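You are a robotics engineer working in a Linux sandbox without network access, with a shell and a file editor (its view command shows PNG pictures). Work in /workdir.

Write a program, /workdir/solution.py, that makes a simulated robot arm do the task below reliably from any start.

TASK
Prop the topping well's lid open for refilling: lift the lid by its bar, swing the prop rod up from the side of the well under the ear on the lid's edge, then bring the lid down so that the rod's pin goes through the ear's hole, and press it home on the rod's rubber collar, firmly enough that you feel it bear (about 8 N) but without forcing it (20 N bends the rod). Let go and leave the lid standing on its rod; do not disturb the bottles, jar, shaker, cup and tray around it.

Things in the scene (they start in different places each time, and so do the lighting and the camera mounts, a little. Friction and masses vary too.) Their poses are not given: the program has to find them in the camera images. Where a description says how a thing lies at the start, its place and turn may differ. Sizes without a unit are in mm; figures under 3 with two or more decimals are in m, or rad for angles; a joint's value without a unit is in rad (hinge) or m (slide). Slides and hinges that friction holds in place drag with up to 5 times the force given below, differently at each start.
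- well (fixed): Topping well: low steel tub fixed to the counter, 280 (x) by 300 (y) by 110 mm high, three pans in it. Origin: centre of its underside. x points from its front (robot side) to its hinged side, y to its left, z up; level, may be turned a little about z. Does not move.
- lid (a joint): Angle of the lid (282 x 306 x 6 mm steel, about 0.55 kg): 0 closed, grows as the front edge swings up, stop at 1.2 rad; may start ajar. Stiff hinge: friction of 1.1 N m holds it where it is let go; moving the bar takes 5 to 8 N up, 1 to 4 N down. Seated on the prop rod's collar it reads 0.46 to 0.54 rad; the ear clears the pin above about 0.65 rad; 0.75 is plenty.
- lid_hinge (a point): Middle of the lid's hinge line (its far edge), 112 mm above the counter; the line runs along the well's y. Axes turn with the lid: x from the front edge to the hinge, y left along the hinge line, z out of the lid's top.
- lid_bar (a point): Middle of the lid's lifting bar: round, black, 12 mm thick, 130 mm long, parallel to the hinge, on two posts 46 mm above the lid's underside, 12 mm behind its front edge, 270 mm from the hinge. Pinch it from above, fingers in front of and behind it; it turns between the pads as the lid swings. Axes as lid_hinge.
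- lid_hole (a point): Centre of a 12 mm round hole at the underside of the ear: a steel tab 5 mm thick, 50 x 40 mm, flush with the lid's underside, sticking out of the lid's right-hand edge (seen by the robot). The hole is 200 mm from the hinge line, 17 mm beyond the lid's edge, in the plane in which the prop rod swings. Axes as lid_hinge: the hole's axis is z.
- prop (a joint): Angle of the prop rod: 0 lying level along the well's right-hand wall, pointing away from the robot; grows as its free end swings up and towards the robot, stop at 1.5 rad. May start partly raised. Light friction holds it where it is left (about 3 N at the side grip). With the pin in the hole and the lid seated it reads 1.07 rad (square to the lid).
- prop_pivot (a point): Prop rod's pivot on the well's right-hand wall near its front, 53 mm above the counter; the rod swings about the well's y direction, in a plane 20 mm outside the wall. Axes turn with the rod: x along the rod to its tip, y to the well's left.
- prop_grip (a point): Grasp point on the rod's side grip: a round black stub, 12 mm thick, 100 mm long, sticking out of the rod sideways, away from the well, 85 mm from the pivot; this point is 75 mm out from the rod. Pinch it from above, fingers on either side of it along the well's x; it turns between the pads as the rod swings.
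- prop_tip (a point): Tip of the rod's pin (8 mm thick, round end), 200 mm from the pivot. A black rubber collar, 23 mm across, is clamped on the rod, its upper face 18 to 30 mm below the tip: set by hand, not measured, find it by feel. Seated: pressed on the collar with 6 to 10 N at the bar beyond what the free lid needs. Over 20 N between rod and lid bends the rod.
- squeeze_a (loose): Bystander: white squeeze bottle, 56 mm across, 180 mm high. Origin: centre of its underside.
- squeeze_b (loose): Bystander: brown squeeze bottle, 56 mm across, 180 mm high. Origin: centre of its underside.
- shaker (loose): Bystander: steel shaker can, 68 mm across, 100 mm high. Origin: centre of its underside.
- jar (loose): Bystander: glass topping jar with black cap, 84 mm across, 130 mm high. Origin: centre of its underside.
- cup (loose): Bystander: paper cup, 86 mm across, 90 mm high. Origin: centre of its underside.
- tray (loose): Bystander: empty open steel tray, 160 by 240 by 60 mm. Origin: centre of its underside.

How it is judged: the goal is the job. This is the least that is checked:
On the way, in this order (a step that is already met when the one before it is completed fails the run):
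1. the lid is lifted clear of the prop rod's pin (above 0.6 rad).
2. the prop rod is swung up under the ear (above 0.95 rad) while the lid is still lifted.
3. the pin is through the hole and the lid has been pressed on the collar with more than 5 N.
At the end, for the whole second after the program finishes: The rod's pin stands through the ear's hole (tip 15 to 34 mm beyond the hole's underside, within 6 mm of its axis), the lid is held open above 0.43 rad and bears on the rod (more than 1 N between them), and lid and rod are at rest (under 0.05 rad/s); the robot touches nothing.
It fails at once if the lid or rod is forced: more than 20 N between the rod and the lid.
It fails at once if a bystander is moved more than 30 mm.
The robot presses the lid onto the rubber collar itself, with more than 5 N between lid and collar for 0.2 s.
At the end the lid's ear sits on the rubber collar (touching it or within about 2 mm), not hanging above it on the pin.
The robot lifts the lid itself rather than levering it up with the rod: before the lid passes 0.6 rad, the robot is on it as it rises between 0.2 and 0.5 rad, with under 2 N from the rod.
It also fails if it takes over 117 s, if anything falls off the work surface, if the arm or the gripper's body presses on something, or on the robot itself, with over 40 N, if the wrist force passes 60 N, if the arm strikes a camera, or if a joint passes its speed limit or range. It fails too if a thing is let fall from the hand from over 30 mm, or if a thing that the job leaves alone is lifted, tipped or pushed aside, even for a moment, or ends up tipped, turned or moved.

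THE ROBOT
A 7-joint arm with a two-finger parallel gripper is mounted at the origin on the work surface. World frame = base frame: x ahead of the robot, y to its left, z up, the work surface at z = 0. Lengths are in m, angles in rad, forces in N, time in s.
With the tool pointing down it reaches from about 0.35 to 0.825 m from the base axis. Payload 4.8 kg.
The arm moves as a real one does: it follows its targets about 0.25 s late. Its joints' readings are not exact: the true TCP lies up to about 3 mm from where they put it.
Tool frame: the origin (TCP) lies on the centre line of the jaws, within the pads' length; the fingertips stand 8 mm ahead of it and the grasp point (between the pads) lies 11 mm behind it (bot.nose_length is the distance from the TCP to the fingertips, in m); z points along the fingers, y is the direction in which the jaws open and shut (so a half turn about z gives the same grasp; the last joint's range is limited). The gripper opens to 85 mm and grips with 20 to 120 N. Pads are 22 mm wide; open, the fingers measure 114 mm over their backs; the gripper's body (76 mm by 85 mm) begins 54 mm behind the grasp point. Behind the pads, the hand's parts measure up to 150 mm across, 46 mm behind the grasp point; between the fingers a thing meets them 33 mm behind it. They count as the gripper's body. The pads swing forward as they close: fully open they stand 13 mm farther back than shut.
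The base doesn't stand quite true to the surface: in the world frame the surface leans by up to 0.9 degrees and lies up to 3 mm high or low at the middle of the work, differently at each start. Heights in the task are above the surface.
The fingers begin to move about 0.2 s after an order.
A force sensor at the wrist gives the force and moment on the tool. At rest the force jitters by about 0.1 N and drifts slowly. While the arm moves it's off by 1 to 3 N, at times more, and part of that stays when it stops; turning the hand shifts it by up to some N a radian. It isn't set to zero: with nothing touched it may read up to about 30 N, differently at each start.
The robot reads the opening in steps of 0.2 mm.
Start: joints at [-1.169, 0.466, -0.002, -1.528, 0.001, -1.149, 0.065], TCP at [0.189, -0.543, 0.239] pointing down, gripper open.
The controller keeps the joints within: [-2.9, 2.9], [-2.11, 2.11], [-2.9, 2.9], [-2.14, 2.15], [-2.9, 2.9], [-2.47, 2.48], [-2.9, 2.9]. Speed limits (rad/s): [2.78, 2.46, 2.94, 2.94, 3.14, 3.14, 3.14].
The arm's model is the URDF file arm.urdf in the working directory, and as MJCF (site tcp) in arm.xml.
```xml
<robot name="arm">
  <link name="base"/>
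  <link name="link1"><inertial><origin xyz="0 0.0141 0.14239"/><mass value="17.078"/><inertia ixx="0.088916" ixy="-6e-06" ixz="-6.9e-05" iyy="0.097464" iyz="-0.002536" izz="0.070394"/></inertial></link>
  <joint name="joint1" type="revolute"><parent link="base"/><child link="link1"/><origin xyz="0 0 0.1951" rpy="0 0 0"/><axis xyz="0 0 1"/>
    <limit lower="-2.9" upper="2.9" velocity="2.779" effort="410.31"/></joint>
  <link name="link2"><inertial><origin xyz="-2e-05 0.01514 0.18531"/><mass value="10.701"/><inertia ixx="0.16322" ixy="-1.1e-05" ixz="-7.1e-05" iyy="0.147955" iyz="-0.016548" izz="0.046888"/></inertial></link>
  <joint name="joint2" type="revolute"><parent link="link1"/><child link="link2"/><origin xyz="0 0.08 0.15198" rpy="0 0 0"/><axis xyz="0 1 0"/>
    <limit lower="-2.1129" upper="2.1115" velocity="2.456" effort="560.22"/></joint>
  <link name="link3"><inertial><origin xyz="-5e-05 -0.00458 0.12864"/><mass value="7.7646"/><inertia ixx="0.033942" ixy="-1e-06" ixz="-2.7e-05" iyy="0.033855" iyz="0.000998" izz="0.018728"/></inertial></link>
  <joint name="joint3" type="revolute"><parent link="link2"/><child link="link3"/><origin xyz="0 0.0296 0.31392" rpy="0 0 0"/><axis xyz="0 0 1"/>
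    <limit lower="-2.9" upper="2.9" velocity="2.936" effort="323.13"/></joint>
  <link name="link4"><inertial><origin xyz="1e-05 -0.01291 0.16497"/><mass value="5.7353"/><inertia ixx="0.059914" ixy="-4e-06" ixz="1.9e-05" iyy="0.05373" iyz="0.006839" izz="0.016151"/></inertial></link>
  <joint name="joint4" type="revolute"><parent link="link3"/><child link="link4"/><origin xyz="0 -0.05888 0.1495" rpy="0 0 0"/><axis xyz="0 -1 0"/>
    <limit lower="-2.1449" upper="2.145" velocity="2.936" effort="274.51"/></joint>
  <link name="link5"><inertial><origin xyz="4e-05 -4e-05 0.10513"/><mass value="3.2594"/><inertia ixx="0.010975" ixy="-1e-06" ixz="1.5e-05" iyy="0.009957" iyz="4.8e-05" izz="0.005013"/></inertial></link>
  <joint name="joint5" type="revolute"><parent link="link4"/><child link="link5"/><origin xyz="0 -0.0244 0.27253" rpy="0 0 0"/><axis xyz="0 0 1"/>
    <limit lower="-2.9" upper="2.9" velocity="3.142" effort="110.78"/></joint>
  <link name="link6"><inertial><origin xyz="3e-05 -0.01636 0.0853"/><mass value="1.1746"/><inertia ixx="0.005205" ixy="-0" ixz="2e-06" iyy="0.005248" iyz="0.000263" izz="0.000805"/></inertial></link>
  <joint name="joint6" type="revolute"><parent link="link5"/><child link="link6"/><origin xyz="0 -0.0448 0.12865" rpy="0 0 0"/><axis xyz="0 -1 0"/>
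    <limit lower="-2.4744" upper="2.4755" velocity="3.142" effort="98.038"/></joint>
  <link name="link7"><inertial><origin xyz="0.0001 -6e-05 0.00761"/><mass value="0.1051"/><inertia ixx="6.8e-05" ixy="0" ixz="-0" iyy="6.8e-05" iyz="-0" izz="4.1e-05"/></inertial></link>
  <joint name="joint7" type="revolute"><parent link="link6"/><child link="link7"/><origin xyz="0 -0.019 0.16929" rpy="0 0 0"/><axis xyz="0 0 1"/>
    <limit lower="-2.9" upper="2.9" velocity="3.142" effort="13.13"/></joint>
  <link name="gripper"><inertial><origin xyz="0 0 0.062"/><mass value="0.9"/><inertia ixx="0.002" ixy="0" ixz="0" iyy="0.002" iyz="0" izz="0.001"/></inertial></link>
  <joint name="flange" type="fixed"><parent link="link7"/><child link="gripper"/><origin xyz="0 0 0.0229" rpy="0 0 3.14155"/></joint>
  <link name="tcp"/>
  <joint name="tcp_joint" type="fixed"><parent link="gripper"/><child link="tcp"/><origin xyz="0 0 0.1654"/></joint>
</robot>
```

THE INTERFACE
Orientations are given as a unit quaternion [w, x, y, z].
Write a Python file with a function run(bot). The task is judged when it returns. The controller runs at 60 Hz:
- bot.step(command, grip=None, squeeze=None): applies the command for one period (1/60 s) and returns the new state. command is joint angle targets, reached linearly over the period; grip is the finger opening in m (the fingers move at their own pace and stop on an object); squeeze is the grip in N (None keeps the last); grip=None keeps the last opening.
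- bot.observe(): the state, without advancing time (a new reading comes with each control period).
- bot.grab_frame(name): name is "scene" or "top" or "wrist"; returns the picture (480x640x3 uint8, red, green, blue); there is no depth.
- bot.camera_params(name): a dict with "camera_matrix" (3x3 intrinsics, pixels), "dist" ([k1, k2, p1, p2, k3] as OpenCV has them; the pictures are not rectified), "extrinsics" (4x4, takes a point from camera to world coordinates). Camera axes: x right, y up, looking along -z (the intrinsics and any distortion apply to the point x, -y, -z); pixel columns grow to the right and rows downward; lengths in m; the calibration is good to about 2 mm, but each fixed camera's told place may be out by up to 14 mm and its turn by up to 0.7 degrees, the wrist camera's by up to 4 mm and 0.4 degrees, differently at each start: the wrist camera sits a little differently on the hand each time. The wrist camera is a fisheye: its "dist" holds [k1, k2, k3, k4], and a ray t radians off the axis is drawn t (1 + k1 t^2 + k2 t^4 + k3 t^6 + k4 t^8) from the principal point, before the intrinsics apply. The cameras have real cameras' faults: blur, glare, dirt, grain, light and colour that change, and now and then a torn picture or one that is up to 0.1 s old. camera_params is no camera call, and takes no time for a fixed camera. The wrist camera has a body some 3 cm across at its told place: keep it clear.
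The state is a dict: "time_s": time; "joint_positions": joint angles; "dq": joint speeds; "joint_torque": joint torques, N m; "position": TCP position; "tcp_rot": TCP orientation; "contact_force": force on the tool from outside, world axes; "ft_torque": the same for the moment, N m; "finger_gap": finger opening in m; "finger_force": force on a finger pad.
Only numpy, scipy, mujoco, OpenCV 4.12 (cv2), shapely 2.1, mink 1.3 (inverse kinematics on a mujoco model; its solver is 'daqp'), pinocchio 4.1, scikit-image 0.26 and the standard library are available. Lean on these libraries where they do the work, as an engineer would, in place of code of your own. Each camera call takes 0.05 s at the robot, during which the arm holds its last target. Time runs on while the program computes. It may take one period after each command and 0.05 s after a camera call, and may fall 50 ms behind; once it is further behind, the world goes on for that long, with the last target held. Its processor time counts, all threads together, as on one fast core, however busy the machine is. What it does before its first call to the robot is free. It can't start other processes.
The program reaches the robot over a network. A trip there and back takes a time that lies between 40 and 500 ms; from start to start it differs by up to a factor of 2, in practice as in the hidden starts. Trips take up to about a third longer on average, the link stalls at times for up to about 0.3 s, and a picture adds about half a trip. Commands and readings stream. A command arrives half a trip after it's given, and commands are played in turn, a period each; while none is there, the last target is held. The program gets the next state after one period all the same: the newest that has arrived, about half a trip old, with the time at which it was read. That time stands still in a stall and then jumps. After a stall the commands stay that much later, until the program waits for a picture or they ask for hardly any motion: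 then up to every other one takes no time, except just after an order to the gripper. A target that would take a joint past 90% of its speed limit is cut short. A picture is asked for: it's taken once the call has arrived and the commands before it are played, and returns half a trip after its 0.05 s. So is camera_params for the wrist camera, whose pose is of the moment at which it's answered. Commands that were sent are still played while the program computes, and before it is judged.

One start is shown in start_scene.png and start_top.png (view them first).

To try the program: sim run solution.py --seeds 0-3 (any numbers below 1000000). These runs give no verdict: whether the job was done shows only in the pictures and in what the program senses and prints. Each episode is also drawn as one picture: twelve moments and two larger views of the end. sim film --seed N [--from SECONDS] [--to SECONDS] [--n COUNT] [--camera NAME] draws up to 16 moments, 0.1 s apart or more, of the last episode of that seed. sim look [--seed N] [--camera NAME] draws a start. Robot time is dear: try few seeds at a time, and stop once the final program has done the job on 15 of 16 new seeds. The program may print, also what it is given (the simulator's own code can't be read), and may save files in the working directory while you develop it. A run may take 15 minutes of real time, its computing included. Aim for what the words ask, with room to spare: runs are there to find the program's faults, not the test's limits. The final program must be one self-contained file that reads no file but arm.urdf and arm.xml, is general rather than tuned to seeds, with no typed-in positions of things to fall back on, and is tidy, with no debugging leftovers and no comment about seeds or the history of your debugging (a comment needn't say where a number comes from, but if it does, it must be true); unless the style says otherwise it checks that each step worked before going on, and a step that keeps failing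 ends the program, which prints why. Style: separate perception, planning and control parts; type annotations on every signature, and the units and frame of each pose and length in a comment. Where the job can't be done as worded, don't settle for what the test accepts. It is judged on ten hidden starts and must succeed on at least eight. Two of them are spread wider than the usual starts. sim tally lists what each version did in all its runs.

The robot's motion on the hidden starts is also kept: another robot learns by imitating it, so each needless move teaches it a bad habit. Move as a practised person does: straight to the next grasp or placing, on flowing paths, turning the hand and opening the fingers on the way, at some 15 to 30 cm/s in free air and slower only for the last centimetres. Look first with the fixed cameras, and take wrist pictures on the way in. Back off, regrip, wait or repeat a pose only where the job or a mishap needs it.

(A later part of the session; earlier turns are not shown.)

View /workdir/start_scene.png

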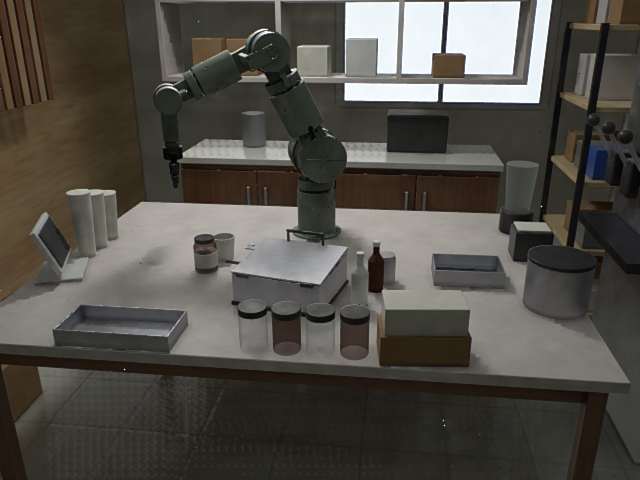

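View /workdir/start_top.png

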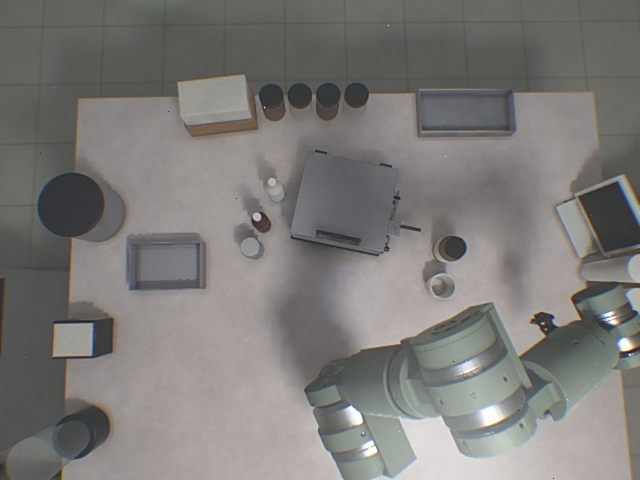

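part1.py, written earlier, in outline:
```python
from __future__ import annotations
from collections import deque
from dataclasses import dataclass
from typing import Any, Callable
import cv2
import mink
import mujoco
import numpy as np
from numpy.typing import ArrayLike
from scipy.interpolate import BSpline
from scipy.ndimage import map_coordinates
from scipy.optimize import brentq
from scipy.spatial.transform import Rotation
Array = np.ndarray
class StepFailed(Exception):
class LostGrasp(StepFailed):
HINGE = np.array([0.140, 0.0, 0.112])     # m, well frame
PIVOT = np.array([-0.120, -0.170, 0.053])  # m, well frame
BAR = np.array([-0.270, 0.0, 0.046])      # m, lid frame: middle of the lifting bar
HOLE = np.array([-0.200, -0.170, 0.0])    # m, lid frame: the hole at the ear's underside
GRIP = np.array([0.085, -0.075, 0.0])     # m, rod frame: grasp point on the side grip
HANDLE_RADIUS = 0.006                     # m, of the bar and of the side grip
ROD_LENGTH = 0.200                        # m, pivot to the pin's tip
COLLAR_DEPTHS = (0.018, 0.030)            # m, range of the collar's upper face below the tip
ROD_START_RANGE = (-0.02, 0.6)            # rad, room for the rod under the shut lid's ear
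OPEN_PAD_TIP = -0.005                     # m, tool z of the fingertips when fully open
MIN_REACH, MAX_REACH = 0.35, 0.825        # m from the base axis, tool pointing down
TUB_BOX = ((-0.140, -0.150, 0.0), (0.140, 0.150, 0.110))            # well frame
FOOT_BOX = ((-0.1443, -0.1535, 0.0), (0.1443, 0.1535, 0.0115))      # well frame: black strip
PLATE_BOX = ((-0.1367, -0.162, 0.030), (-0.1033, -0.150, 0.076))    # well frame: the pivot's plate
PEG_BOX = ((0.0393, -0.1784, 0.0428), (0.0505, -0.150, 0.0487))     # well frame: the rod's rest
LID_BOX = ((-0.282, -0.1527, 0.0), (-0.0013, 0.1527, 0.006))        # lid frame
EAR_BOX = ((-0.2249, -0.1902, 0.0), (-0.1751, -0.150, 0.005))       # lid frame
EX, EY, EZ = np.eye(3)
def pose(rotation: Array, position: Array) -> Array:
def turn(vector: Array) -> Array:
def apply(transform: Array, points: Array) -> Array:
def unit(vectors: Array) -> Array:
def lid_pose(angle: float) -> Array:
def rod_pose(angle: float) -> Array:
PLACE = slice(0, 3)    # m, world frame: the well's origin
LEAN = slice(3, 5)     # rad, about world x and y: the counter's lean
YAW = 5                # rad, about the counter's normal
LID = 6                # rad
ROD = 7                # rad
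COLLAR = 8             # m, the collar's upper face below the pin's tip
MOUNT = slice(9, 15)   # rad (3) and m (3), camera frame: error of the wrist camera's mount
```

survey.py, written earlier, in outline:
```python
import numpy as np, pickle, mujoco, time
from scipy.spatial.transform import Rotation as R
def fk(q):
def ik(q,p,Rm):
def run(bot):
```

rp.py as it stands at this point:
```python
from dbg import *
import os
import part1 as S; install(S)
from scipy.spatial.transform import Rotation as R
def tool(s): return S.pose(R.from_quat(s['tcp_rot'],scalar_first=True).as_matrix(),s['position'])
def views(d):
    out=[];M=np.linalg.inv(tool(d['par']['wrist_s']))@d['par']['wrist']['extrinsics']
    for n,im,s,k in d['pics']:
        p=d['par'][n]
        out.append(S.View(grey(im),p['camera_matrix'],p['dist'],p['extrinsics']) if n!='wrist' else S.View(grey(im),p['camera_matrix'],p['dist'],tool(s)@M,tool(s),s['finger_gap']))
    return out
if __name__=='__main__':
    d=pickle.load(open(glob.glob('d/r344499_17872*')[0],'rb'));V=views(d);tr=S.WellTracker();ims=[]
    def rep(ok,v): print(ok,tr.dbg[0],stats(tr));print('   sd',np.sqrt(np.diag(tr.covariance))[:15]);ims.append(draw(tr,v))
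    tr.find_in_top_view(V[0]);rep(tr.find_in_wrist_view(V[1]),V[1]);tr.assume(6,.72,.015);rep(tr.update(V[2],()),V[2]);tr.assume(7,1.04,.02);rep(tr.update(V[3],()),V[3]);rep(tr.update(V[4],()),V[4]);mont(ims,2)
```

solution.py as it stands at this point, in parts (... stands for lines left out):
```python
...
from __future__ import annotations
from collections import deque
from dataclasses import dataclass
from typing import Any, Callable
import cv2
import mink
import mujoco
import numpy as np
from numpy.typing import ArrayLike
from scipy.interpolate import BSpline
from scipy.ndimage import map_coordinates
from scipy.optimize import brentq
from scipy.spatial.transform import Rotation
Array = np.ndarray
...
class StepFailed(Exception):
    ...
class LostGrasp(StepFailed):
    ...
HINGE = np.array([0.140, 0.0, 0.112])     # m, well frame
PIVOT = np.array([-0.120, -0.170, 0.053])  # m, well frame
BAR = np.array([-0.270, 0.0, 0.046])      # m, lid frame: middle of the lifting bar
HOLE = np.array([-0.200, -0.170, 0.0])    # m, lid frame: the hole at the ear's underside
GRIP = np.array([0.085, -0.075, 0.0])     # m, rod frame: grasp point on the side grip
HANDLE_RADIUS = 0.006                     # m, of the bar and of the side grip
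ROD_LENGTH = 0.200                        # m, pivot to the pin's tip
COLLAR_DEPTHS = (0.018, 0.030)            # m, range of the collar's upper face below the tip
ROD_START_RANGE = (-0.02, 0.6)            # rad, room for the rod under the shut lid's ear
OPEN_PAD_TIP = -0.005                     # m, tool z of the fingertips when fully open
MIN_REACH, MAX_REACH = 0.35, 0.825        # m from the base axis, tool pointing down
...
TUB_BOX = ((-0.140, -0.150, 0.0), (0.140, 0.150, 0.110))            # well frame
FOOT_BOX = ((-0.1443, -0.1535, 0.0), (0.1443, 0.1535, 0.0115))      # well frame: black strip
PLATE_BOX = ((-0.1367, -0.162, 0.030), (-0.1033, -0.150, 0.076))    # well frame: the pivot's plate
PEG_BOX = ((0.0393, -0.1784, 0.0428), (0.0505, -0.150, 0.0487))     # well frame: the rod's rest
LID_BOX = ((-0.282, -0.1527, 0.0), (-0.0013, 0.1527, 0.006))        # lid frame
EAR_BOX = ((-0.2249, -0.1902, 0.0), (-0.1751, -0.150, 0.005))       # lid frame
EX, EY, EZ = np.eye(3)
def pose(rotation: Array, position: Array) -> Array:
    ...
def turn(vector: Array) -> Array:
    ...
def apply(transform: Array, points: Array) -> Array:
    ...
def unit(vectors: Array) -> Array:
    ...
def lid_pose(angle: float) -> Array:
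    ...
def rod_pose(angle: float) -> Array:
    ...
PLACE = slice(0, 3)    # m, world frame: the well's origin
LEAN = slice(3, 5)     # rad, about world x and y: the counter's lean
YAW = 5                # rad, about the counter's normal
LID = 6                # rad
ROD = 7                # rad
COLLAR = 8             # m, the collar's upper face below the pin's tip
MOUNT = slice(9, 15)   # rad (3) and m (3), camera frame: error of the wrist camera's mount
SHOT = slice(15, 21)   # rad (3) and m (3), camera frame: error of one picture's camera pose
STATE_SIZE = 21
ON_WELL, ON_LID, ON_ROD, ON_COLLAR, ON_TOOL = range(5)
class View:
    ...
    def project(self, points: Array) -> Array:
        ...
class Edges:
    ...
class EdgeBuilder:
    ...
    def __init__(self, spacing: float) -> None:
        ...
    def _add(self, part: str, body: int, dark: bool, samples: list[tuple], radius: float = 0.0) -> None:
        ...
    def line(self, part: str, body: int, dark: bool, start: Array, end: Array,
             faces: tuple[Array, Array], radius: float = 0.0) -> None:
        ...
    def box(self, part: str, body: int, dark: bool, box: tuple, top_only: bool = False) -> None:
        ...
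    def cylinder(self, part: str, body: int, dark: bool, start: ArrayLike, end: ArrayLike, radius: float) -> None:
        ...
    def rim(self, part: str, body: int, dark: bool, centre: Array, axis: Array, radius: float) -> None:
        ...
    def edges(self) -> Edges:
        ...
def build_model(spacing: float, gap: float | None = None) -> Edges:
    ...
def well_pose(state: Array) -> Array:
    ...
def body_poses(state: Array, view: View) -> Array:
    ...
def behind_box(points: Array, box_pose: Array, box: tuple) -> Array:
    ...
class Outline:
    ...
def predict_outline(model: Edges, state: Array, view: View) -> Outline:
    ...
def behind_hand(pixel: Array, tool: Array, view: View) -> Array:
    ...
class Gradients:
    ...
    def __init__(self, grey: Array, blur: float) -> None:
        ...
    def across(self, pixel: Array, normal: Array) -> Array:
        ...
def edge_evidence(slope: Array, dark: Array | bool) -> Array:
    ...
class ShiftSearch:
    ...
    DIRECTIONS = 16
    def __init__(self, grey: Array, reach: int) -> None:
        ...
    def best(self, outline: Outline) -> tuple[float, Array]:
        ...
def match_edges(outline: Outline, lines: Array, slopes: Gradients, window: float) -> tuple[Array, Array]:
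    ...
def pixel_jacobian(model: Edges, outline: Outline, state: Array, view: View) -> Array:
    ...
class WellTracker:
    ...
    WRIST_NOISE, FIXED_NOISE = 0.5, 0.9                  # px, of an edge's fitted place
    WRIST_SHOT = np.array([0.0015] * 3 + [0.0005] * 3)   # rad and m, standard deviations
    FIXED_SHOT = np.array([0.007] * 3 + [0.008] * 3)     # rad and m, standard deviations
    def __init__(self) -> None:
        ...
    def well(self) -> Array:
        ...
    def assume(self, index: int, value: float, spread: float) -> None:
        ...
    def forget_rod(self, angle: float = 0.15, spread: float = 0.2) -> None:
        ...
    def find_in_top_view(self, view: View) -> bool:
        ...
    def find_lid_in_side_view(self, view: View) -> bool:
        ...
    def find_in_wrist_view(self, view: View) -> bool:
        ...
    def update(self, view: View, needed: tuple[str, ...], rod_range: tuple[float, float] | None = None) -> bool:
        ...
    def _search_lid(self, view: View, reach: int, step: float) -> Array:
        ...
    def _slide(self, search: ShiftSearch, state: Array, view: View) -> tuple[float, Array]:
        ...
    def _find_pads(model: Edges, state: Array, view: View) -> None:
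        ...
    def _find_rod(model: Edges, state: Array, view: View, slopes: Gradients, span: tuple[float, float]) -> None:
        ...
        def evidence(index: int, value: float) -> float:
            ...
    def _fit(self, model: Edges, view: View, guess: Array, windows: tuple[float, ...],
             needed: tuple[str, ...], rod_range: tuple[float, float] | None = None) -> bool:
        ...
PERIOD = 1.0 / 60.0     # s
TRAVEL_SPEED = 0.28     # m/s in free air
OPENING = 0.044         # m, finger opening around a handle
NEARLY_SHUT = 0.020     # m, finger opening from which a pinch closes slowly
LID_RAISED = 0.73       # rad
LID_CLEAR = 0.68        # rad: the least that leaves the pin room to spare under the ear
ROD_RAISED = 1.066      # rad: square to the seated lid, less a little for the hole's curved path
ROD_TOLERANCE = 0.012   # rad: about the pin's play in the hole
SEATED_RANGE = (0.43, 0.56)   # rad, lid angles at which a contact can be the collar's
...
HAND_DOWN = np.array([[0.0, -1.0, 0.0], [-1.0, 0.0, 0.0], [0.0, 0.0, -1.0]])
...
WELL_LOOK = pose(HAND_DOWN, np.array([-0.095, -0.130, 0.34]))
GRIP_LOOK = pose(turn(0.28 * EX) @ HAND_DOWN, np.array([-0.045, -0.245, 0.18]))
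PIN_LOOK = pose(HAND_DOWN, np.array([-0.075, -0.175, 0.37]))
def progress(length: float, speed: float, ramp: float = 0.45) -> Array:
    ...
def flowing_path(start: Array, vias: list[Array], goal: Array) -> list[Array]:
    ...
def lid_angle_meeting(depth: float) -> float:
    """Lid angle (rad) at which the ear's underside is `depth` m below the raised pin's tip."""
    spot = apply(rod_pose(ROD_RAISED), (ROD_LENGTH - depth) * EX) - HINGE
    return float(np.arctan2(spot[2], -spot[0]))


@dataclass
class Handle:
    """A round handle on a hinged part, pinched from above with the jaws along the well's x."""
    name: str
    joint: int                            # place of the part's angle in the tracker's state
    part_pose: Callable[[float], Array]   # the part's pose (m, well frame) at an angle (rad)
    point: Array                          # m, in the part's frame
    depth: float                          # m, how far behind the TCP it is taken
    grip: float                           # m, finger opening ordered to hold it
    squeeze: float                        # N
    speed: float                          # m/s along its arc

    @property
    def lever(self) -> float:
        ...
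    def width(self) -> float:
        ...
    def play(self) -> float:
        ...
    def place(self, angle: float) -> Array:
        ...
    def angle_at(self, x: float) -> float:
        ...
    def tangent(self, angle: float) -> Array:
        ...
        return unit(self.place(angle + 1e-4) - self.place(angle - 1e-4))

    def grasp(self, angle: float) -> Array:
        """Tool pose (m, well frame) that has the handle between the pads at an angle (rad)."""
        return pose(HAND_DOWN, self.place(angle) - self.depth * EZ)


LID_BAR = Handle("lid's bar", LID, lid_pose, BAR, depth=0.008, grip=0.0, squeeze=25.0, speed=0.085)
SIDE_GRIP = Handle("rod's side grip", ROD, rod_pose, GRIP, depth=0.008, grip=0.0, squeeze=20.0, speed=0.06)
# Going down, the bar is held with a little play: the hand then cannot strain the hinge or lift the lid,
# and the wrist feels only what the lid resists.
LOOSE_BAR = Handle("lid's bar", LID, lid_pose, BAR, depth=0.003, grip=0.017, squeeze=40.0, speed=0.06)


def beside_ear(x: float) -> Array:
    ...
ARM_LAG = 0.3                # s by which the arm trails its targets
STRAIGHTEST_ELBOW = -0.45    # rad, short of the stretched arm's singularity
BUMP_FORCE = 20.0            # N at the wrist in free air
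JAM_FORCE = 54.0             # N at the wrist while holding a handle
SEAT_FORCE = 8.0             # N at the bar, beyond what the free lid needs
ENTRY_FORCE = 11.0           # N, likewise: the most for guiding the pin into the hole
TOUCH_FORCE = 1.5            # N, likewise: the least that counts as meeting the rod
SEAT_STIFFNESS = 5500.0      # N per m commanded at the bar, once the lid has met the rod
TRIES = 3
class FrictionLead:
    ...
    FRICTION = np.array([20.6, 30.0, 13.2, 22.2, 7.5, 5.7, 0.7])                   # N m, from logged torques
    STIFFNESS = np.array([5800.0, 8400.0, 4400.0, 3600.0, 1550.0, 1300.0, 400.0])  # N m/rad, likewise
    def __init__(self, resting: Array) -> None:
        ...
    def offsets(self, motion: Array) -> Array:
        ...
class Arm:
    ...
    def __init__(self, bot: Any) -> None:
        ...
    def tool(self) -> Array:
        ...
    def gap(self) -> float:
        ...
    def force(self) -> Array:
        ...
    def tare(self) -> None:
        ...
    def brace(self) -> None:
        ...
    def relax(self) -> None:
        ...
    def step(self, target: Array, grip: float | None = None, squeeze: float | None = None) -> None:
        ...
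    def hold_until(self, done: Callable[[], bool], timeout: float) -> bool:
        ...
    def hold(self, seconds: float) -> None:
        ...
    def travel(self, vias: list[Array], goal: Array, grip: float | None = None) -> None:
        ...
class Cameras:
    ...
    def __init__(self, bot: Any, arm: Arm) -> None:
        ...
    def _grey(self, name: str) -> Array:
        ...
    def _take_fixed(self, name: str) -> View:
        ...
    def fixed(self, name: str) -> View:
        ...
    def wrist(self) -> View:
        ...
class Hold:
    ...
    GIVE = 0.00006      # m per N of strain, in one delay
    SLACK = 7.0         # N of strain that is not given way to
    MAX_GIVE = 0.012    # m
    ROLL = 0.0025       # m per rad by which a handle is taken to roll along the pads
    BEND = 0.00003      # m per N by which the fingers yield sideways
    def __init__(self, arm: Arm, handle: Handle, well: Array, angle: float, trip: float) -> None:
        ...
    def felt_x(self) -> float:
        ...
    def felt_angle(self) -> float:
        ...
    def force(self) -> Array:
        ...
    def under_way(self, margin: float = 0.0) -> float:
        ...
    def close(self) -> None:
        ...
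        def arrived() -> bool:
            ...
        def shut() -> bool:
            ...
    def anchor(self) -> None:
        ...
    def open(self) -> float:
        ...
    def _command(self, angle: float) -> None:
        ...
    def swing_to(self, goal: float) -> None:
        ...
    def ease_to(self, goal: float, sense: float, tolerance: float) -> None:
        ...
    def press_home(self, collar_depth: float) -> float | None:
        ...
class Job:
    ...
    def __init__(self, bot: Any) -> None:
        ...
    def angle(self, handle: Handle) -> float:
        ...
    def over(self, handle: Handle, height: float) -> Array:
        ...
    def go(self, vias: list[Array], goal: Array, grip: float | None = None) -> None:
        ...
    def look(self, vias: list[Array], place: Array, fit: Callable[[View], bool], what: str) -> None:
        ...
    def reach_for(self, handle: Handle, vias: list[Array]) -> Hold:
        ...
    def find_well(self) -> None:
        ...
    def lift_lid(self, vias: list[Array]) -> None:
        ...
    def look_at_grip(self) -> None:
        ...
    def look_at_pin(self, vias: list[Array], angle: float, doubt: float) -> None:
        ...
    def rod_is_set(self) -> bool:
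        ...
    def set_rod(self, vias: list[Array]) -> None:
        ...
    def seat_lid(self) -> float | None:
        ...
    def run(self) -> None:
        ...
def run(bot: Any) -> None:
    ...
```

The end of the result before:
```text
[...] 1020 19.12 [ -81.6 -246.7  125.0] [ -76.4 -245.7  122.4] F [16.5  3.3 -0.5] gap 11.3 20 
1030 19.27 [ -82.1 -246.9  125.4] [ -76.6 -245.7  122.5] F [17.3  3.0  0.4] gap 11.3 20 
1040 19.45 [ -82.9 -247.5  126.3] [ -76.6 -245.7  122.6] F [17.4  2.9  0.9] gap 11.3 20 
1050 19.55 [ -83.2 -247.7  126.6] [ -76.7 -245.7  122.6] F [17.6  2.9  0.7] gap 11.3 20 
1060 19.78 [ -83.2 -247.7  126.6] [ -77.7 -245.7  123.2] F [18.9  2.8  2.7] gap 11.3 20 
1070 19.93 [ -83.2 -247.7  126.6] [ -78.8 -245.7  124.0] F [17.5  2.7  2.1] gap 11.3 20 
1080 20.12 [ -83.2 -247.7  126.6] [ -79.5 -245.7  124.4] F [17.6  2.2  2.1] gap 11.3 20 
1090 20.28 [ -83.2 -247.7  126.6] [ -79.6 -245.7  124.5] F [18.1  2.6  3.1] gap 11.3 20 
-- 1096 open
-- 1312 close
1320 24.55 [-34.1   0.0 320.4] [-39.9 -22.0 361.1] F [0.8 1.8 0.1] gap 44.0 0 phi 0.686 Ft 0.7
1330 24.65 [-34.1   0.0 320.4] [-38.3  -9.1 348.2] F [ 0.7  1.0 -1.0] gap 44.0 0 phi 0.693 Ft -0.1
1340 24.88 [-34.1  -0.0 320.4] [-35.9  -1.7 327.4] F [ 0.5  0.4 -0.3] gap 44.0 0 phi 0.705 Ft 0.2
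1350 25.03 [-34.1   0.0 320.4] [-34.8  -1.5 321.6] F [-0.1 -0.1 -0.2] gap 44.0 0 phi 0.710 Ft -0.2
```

```bash
cd /workdir; cat > t13.py <<'E'
import sys,pickle,glob,os,numpy as np
import part1 as S
from survey import fk
np.set_printoptions(precision=1,suppress=True,linewidth=200,floatmode='fixed')
seen=set()
for f in sorted(glob.glob('d/r*.pkl'),key=os.path.getmtime)[::-1][:int(sys.argv[1])]:
    d=pickle.load(open(f,'rb'));tag=f[3:-4]
    if tag[:6] in seen or 'fits' not in d: continue
    seen.add(tag[:6]);W=S.well_pose(d['fits'][-1][2]);Wi=np.linalg.inv(W);M=d['marks'];L=d['log'];o=tag
    k0=[k for k in range(len(M)-1) if M[k][1]=='close' and M[k+1][1]=='swing_to'][:2]
    for k in k0:
        i,j=M[k][0],M[k+1][0];g=[n for n in range(i,j) if L[n][1] is not None][0]
        F=(np.mean([L[n][2]['contact_force'] for n in range(j,j+8)],0)-np.mean([L[n][2]['contact_force'] for n in range(g,g+8)],0))@W[:3,:3]
        e=(S.apply(Wi,L[j+5][2]['position'])-S.apply(Wi,fk(L[j-1][0])[0]))*1e3
        o+=f' | F {F} d {e} ex {e[0]+.03*F[0]:.1f}'
    n=2 if d['pics'][1][0]=='scene' else 1
    print(o,'lid',d['fits'][n][2][6].round(3),'dwell',(d['fits'][-1][2][:3]-d['fits'][n][2][:3])*1e3, 'mnt',d['fits'][n][2][9:15]*1e3,d['fits'][-1][2][9:15]*1e3)
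E
python t13.py 40
```

```text
331576_20122 | F [-33.2  -0.5  36.6] d [-2.5  0.3 -1.0] ex -3.5 | F [-3.8  2.8  9.3] d [-0.4 -0.1 -0.0] ex -0.5 lid 0.006 dwell [-0.6 -1.1 -0.2] mnt [ 3.2 -2.2 -1.3 -0.6  1.9 -2.9] [ 2.1 -3.0 -0.6 -0.7  2.1 -2.9]
339227_20015 | F [-3.1  2.8  2.0] d [-1.0  0.1 -0.6] ex -1.1 | F [-1.7 -1.2  1.6] d [-0.2  0.1  0.2] ex -0.3 lid 0.028 dwell [-0.8  0.7  0.0] mnt [ 1.3  0.3  2.1  0.9 -0.3 -1.0] [ 3.1  0.9  2.2  1.0 -0.6 -0.9]
363717_19745 | F [-17.8  -2.4   5.1] d [-2.1  0.3 -1.1] ex -2.7 | F [-0.4  0.2  2.4] d [-0.0 -0.2  0.3] ex -0.0 lid 0.062 dwell [-0.1 -1.4  0.1] mnt [ 0.6  2.1 -1.2 -0.5 -3.8  0.5] [-1.5  0.2 -0.5 -0.8 -3.4  0.6]
324532_19743 | F [ 3.5 -4.1  0.8] d [ 0.5  0.3 -0.1] ex 0.6 | F [ 9.1 -0.9  1.4] d [ 1.4 -0.2  0.6] ex 1.6 lid 0.088 dwell [ 0.4  0.3 -0.5] mnt [-0.4 -1.4 -1.3  0.9 -3.0 -2.1] [ 1.4 -2.1 -1.3  0.8 -3.3 -2.0]
344499_19742 | F [-2.7 -2.4  2.0] d [-0.9 -0.1 -0.6] ex -1.0 | F [-2.7  1.1  5.4] d [-0.0 -0.3  0.4] ex -0.1 lid 0.026 dwell [-0.7 -0.5  0.6] mnt [ 1.2  0.2  0.7 -2.7 -2.2  0.6] [-0.3  0.4  0.8 -2.7 -2.0  0.6]
361516_19615 | F [-9.8 -3.0  3.9] d [-1.4  0.2 -0.8] ex -1.7 | F [-0.5  0.3  3.1] d [ 0.0 -0.3  0.4] ex -0.0 lid 0.103 dwell [-0.6 -0.3  0.9] mnt [ 3.2 -2.2 -0.3  1.3 -1.1  1.3] [ 3.4 -3.5 -0.1  1.0 -1.1  1.4]
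334565_19516 | F [-3.2  0.6  1.8] d [-1.0  0.2 -0.6] ex -1.1 | F [4.3 0.1 3.2] d [ 0.6 -0.2  0.2] ex 0.8 lid -0.006 dwell [ 0.4 -0.8  0.3] mnt [-0.2  2.2  1.4  0.1 -0.6  1.9] [-2.1  2.3  1.5  0.2 -0.3  1.9]
381115_19512 | F [-1.8 -4.0  1.3] d [-1.0  0.1 -0.6] ex -1.1 | F [ 1.2 -1.3  5.8] d [-0.4 -0.2 -0.1] ex -0.4 lid 0.011 dwell [-0.4 -0.3  0.4] mnt [-1.1 -0.8  0.5  1.0 -1.1  3.1] [-1.2 -1.6  0.7  0.9 -1.1  3.2]
349806_19420 | F [-7.2  5.6  3.2] d [-1.1  0.2 -0.6] ex -1.3 | F [-1.7  0.2  5.1] d [0.3 0.2 0.6] ex 0.3 lid 0.087 dwell [-0.3  0.6 -0.3] mnt [ 0.5  1.1  2.1  0.2 -0.7  2.0] [ 1.5  0.9  2.5  0.2 -0.8  2.0]
378165_19277 | F [-4.7 13.8  1.9] d [-1.3  0.2 -0.3] ex -1.4 | F [ 0.2 -0.1  3.3] d [ 0.2 -0.2  0.1] ex 0.2 lid 0.031 dwell [-0.5 -0.1  0.4] mnt [ 3.9 -1.1 -3.1 -0.0  2.7  0.8] [ 4.3 -1.0 -3.1 -0.0  2.7  0.8]
340008_19027 lid 0.015 dwell [ 0.6 -0.4  0.3] mnt [ 0.1 -1.6 -2.0  0.4 -3.1 -1.0] [ 0.7 -2.9 -2.4  0.2 -3.2 -1.0]
342084_18776 lid 0.089 dwell [0.2 0.4 0.9] mnt [ 0.8 -1.6 -0.5  0.7  2.7 -0.8] [ 1.8 -2.0 -0.8  0.6  2.5 -0.8]
343226_18774 lid 0.031 dwell [-1.0 -0.3  0.3] mnt [ 1.9 -1.5  0.9 -0.3  0.8 -2.4] [ 0.5 -1.0  2.3 -0.3  1.1 -2.5]
```

```bash
cd /workdir; cat > t14.py <<'E'
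from rp import *
seen=set();A={}
for f in sorted(glob.glob('d/r*.pkl'),key=os.path.getmtime)[::-1]:
    d=pickle.load(open(f,'rb'));tag=f[3:-4]
    if tag[:6] in seen or 'fits' not in d: continue
    V=views(d);o=1 if d['pics'][1][0]=='scene' else 0
    seen.add(tag[:6]);tr=S.WellTracker();tr.find_in_top_view(V[0])
    if o: tr.find_lid_in_side_view(V[1])
    tr.find_in_wrist_view(V[1+o]);st,ol,off,ev,hit,parts,miss,model=tr.dbg;out=tag
    for n in ('bar','ear','hole','grip','hinge','lid','plate','pad'):
        m=(parts==n)&hit&(np.abs(ol.normal[:,0])>.8)
        if m.any(): r=(miss*ol.normal[:,0])[m].mean();A.setdefault(n,[]).append(r);out+=f' {n} {r:+.2f}'
    print(out,'sd lid %.3f'%np.sqrt(tr.covariance[6,6]), 'lid %.3f'%st[6])
print({k:round(np.mean(v),2) for k,v in A.items()})
E
python t14.py
```

```text
331576_20122 bar +0.01 ear -0.09 hole -0.11 grip +0.03 hinge +0.13 lid +0.20 plate -0.15 pad +0.00 sd lid 0.007 lid 0.006
339227_20015 bar -0.15 ear +0.30 hole +0.44 grip -0.18 hinge +0.24 lid -0.10 plate -0.40 pad +0.00 sd lid 0.007 lid 0.028
363717_19745 bar +0.00 ear +0.23 hole +0.26 grip -0.03 hinge +0.00 lid -0.25 plate -0.33 pad -0.01 sd lid 0.008 lid 0.062
324532_19743 bar -0.13 ear -0.04 hole +0.19 grip -0.03 hinge +0.01 lid +0.24 plate -0.54 pad +0.01 sd lid 0.007 lid 0.088
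344499_19742 bar -0.11 ear +0.18 hole +0.30 grip -0.21 hinge +0.11 lid +0.23 plate -0.56 pad -0.01 sd lid 0.007 lid 0.026
361516_19615 bar -0.07 ear -0.04 hole +0.26 grip -0.17 hinge +0.02 lid +0.21 plate -0.12 pad +0.00 sd lid 0.008 lid 0.103
334565_19516 bar +0.08 ear +0.11 hole +0.04 grip +0.14 hinge +0.03 lid -0.15 plate -0.42 pad +0.02 sd lid 0.008 lid -0.006
381115_19512 bar -0.22 ear +0.29 hole +0.25 grip -0.10 hinge -0.00 lid -0.18 plate -0.37 pad +0.00 sd lid 0.008 lid 0.011
349806_19420 bar -0.03 ear -0.17 hole +0.25 grip -0.01 hinge -0.04 lid +0.17 plate -0.59 pad +0.00 sd lid 0.007 lid 0.087
378165_19277 bar -0.11 ear +0.13 hole +0.46 grip -0.24 hinge +0.04 lid +0.05 plate -0.51 pad +0.00 sd lid 0.008 lid 0.031
340008_19027 bar -0.11 ear -0.05 hole +0.30 grip -0.07 hinge +0.05 lid +0.07 plate -0.53 pad +0.00 sd lid 0.008 lid 0.015
342084_18776 bar -0.05 ear -0.10 hole +0.17 grip +0.05 hinge -0.05 lid +0.17 plate -0.24 pad -0.00 sd lid 0.009 lid 0.089
343226_18774 bar -0.10 ear +0.07 hole +0.11 grip -0.06 hinge -0.05 lid -0.21 plate -0.52 pad +0.01 sd lid 0.011 lid 0.031
{'bar': np.float64(-0.08), 'ear': np.float64(0.06), 'hole': np.float64(0.22), 'grip': np.float64(-0.07), 'hinge': np.float64(0.04), 'lid': np.float64(0.03), 'plate': np.float64(-0.41), 'pad': np.float64(0.0)}
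```

```bash
cd /workdir; python - <<'E'
s=open('part2.py').read()
def rep(a,b):
    global s
    assert a in s,a
    s=s.replace(a,b)
rep('''    speed: float                          # m/s along its arc
''','''    speed: float                          # m/s along its arc
    aim: float = 0.0                      # m, well x: allowance for a steady offset between camera and jaws
''')
rep("self.place(angle) - self.depth * EZ)","self.place(angle) + self.aim * EX - self.depth * EZ)")
rep("squeeze=25.0, speed=0.085)","squeeze=25.0, speed=0.085, aim=-0.0013)")
open('part2.py','w').write(s)
E
cat part1.py part2.py > solution.py; awk 'length>120{print FILENAME": "FNR}' solution.py; cat part1.py part2.py devwrap.py > dev.py; sim run dev.py --seeds 11,115 | grep -E "^seed|peaks|Done|Stop|Try|log"; python sm.py 2
```

```text
seed 11: ran (40.54 s, 0.42 s of it while the program computed)
  peaks (forces smoothed over 0.04 s; joint_speed as a share of its limit): {'wrist_N': 27.77, 'joint_speed': 0.3}
    Done: the lid stands on its rod at 0.491 rad, pressed with 6.9 N.
    log 324532_20236
seed 115: ran (36.56 s, 0.32 s of it while the program computed)
  peaks (forces smoothed over 0.04 s; joint_speed as a share of its limit): {'wrist_N': 24.39, 'joint_speed': 0.28}
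    Done: the lid stands on its rod at 0.475 rad, pressed with 7.1 N.
    log 331576_20233
seed 11 drawn, picture: /workdir/pics/film_51_11.png
seed 115 drawn, picture: /workdir/pics/film_51_115.png
331576_20233 TTTTT | c1.6s 20N s3.2s 25N(r -11..23) | c1.7s 15N s1.9s 20N e1.7s 15N | c1.3s 3N p8.6s |F|9 free 1.8 entry 0.4 peak 7.3 t>5.5 0.8 j4 -1.95
324532_20236 TTTTT | c1.7s 24N s3.4s 29N(r -23..19) | c1.9s 7N s2.2s 25N e2.8s 22N | c1.4s 2N p10.0s |F|18 free 2.2 entry 0.3 peak 6.8 t>5.5 0.9 j4 -1.99
```

```bash
cd /workdir; sim run solution.py --seeds 120-125 | grep -v "printed:"
```

```text
seed 120: ran (35.9 s, 0.34 s of it while the program computed)
  peaks (forces smoothed over 0.04 s; joint_speed as a share of its limit): {'wrist_N': 26.27, 'joint_speed': 0.31}
    Done: the lid stands on its rod at 0.468 rad, pressed with 7.5 N.
seed 121: ran (36.27 s, 0.33 s of it while the program computed)
  peaks (forces smoothed over 0.04 s; joint_speed as a share of its limit): {'wrist_N': 23.66, 'joint_speed': 0.29}
    Done: the lid stands on its rod at 0.507 rad, pressed with 7.1 N.
seed 122: ran (37.53 s, 0.32 s of it while the program computed)
  peaks (forces smoothed over 0.04 s; joint_speed as a share of its limit): {'wrist_N': 23.15, 'joint_speed': 0.27}
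    Done: the lid stands on its rod at 0.510 rad, pressed with 7.2 N.
seed 123: ran (34.76 s, 0.38 s of it while the program computed)
  peaks (forces smoothed over 0.04 s; joint_speed as a share of its limit): {'wrist_N': 26.39, 'joint_speed': 0.27}
    Done: the lid stands on its rod at 0.522 rad, pressed with 9.1 N.
seed 124: ran (38.52 s, 0.38 s of it while the program computed)
  peaks (forces smoothed over 0.04 s; joint_speed as a share of its limit): {'wrist_N': 27.88, 'joint_speed': 0.27}
    Done: the lid stands on its rod at 0.477 rad, pressed with 7.5 N.
seed 125: ran (35.91 s, 0.3 s of it while the program computed)
  peaks (forces smoothed over 0.04 s; joint_speed as a share of its limit): {'wrist_N': 22.54, 'joint_speed': 0.29}
    Done: the lid stands on its rod at 0.513 rad, pressed with 7.9 N.
seed 120 drawn, picture: /workdir/pics/film_57_120.png
seed 121 drawn, picture: /workdir/pics/film_57_121.png
seed 122 drawn, picture: /workdir/pics/film_57_122.png
seed 123 drawn, picture: /workdir/pics/film_57_123.png
seed 124 drawn, picture: /workdir/pics/film_57_124.png
seed 125 drawn, picture: /workdir/pics/film_57_125.png
6 run
```

```bash
cd /workdir; sim run solution.py --seeds 126-130 | grep -v "printed:"
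```

```text
seed 126: ran (37.79 s, 0.36 s of it while the program computed)
  peaks (forces smoothed over 0.04 s; joint_speed as a share of its limit): {'wrist_N': 24.32, 'joint_speed': 0.29}
    Done: the lid stands on its rod at 0.512 rad, pressed with 7.0 N.
seed 127: ran (40.0 s, 0.36 s of it while the program computed)
  peaks (forces smoothed over 0.04 s; joint_speed as a share of its limit): {'wrist_N': 40.8, 'joint_speed': 0.3}
    Done: the lid stands on its rod at 0.476 rad, pressed with 7.4 N.
seed 128: ran (38.75 s, 0.37 s of it while the program computed)
  peaks (forces smoothed over 0.04 s; joint_speed as a share of its limit): {'wrist_N': 24.18, 'joint_speed': 0.26}
    Done: the lid stands on its rod at 0.513 rad, pressed with 7.0 N.
seed 129: ran (37.97 s, 0.37 s of it while the program computed)
  peaks (forces smoothed over 0.04 s; joint_speed as a share of its limit): {'wrist_N': 27.19, 'joint_speed': 0.27}
    Done: the lid stands on its rod at 0.480 rad, pressed with 7.0 N.
seed 130: ran (35.75 s, 0.33 s of it while the program computed)
  peaks (forces smoothed over 0.04 s; joint_speed as a share of its limit): {'wrist_N': 41.03, 'joint_speed': 0.25}
    Done: the lid stands on its rod at 0.488 rad, pressed with 7.3 N.
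seed 126 drawn, picture: /workdir/pics/film_62_126.png
seed 127 drawn, picture: /workdir/pics/film_62_127.png
seed 128 drawn, picture: /workdir/pics/film_62_128.png
seed 129 drawn, picture: /workdir/pics/film_62_129.png
seed 130 drawn, picture: /workdir/pics/film_62_130.png
5 run
```

```bash
cd /workdir; sim run solution.py --seeds 131-135 | grep -v "printed:"; sim tally | tail -7; python - <<'E'
import cv2,glob,numpy as np,os
T=[]
for s in range(120,136):
    f=sorted(glob.glob(f'/workdir/pics/film_*_{s}.png'),key=os.path.getmtime)[-1];im=cv2.imread(f)
    c=cv2.resize(im[675:825,160:360],None,fx=2,fy=2,interpolation=cv2.INTER_CUBIC);cv2.putText(c,str(s),(5,25),0,.8,(0,255,255),2);T.append(c)
cv2.imwrite('/workdir/m.png',np.vstack([np.hstack(T[i:i+4]) for i in range(0,16,4)]))
E
```

View /workdir/m.png

```text
seed 131: ran (35.82 s, 0.33 s of it while the program computed)
  peaks (forces smoothed over 0.04 s; joint_speed as a share of its limit): {'wrist_N': 24.0, 'joint_speed': 0.27}
    Done: the lid stands on its rod at 0.470 rad, pressed with 7.7 N.
seed 132: ran (35.7 s, 0.4 s of it while the program computed)
  peaks (forces smoothed over 0.04 s; joint_speed as a share of its limit): {'wrist_N': 36.52, 'joint_speed': 0.3}
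    Done: the lid stands on its rod at 0.516 rad, pressed with 8.1 N.
seed 133: ran (34.58 s, 0.42 s of it while the program computed)
  peaks (forces smoothed over 0.04 s; joint_speed as a share of its limit): {'wrist_N': 25.92, 'joint_speed': 0.27}
    Done: the lid stands on its rod at 0.510 rad, pressed with 7.4 N.
seed 134: ran (34.97 s, 0.53 s of it while the program computed)
  peaks (forces smoothed over 0.04 s; joint_speed as a share of its limit): {'wrist_N': 31.31, 'joint_speed': 0.3}
    Done: the lid stands on its rod at 0.507 rad, pressed with 7.1 N.
seed 135: ran (34.92 s, 0.35 s of it while the program computed)
  peaks (forces smoothed over 0.04 s; joint_speed as a share of its limit): {'wrist_N': 33.97, 'joint_speed': 0.27}
    Done: the lid stands on its rod at 0.514 rad, pressed with 8.1 N.
seed 131 drawn, picture: /workdir/pics/film_67_131.png
seed 132 drawn, picture: /workdir/pics/film_67_132.png
seed 133 drawn, picture: /workdir/pics/film_67_133.png
seed 134 drawn, picture: /workdir/pics/film_67_134.png
seed 135 drawn, picture: /workdir/pics/film_67_135.png
5 run
version 15, dev.py: 3 runs, on seeds 1,11,26; peak wrist force 25 N, highest fall 0 mm, largest shift of a thing to be left alone 0 mm
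version 16, solution.py: 10 runs, on seeds 100-109; peak wrist force 33 N, highest fall 0 mm, largest shift of a thing to be left alone 0 mm
version 17, dev.py: 1 runs, on seeds 107; peak wrist force 23 N, highest fall 0 mm, largest shift of a thing to be left alone 0 mm
version 18, dev.py: 2 runs, on seeds 107,115; peak wrist force 49 N, highest fall 0 mm, largest shift of a thing to be left alone 0 mm
version 19, solution.py: 6 runs, on seeds 110-115; peak wrist force 49 N, highest fall 0 mm, largest shift of a thing to be left alone 0 mm
version 20, dev.py: 2 runs, on seeds 11,115; peak wrist force 28 N, highest fall 0 mm, largest shift of a thing to be left alone 0 mm
version 21, solution.py as it stands: 16 runs, on seeds 120-135; peak wrist force 41 N, highest fall 0 mm, largest shift of a thing to be left alone 0 mm
```

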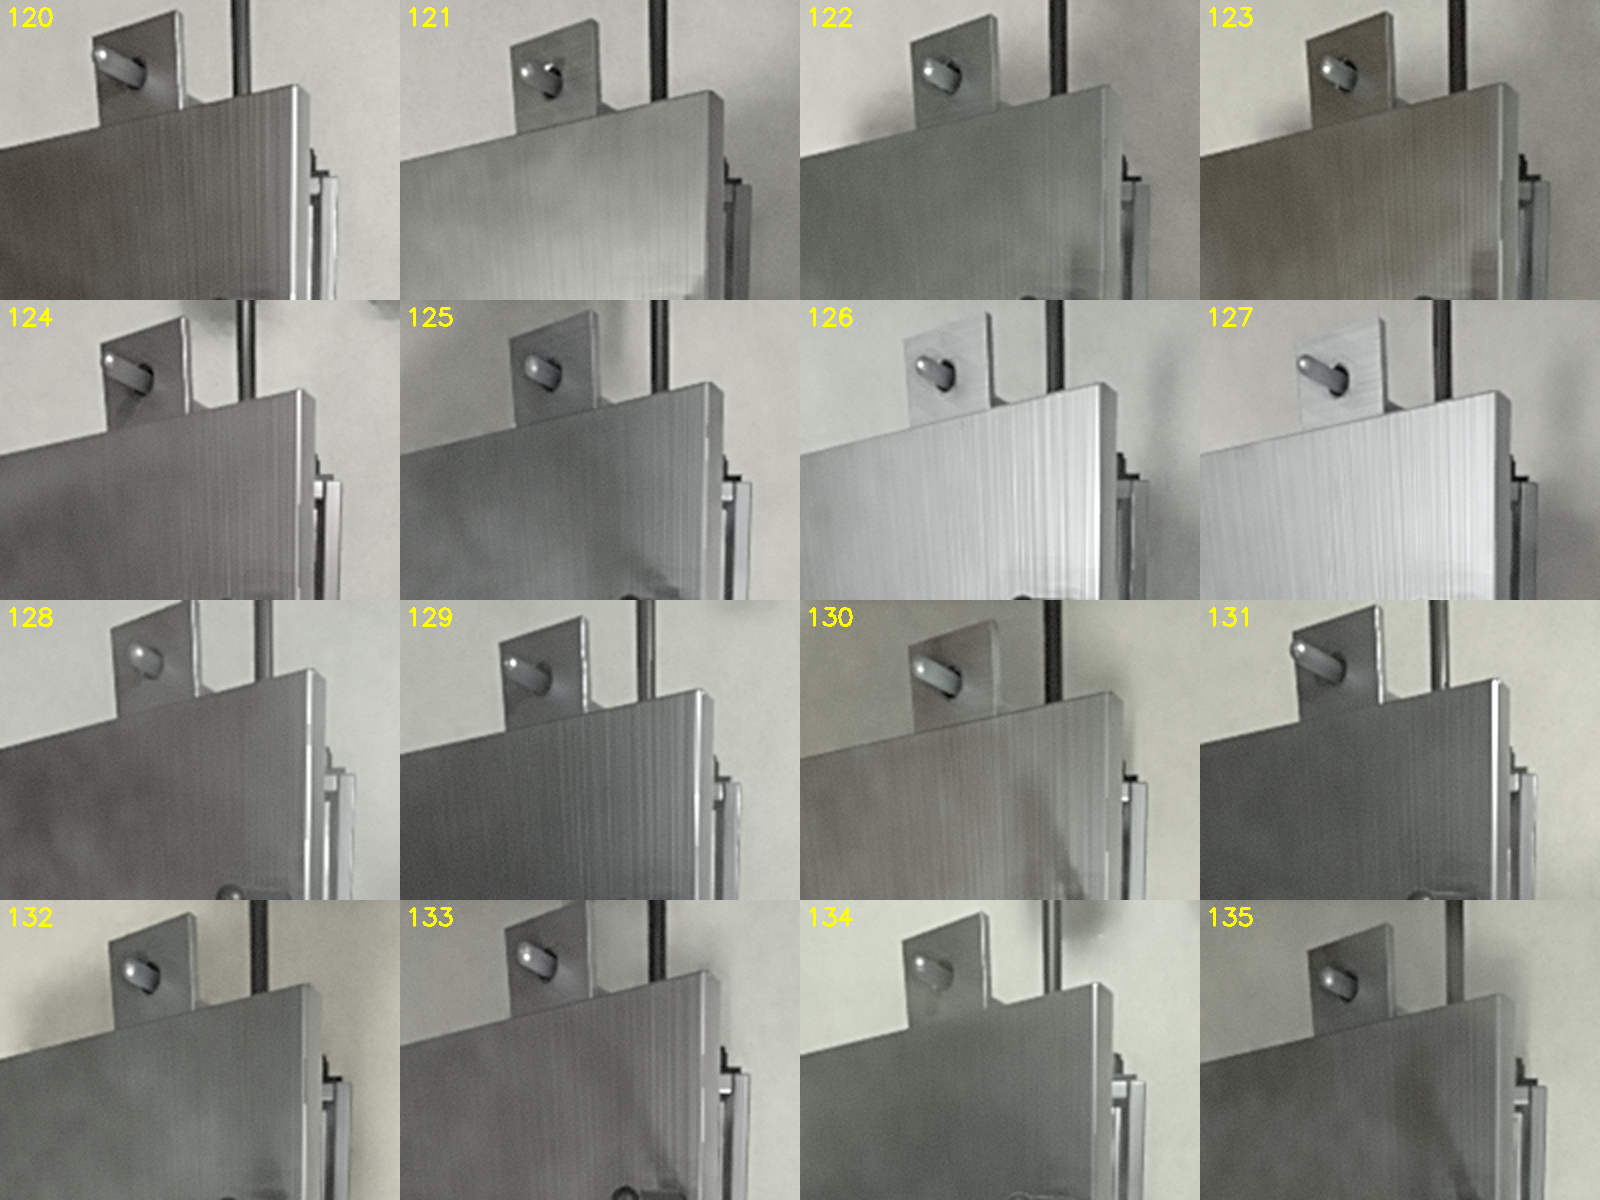

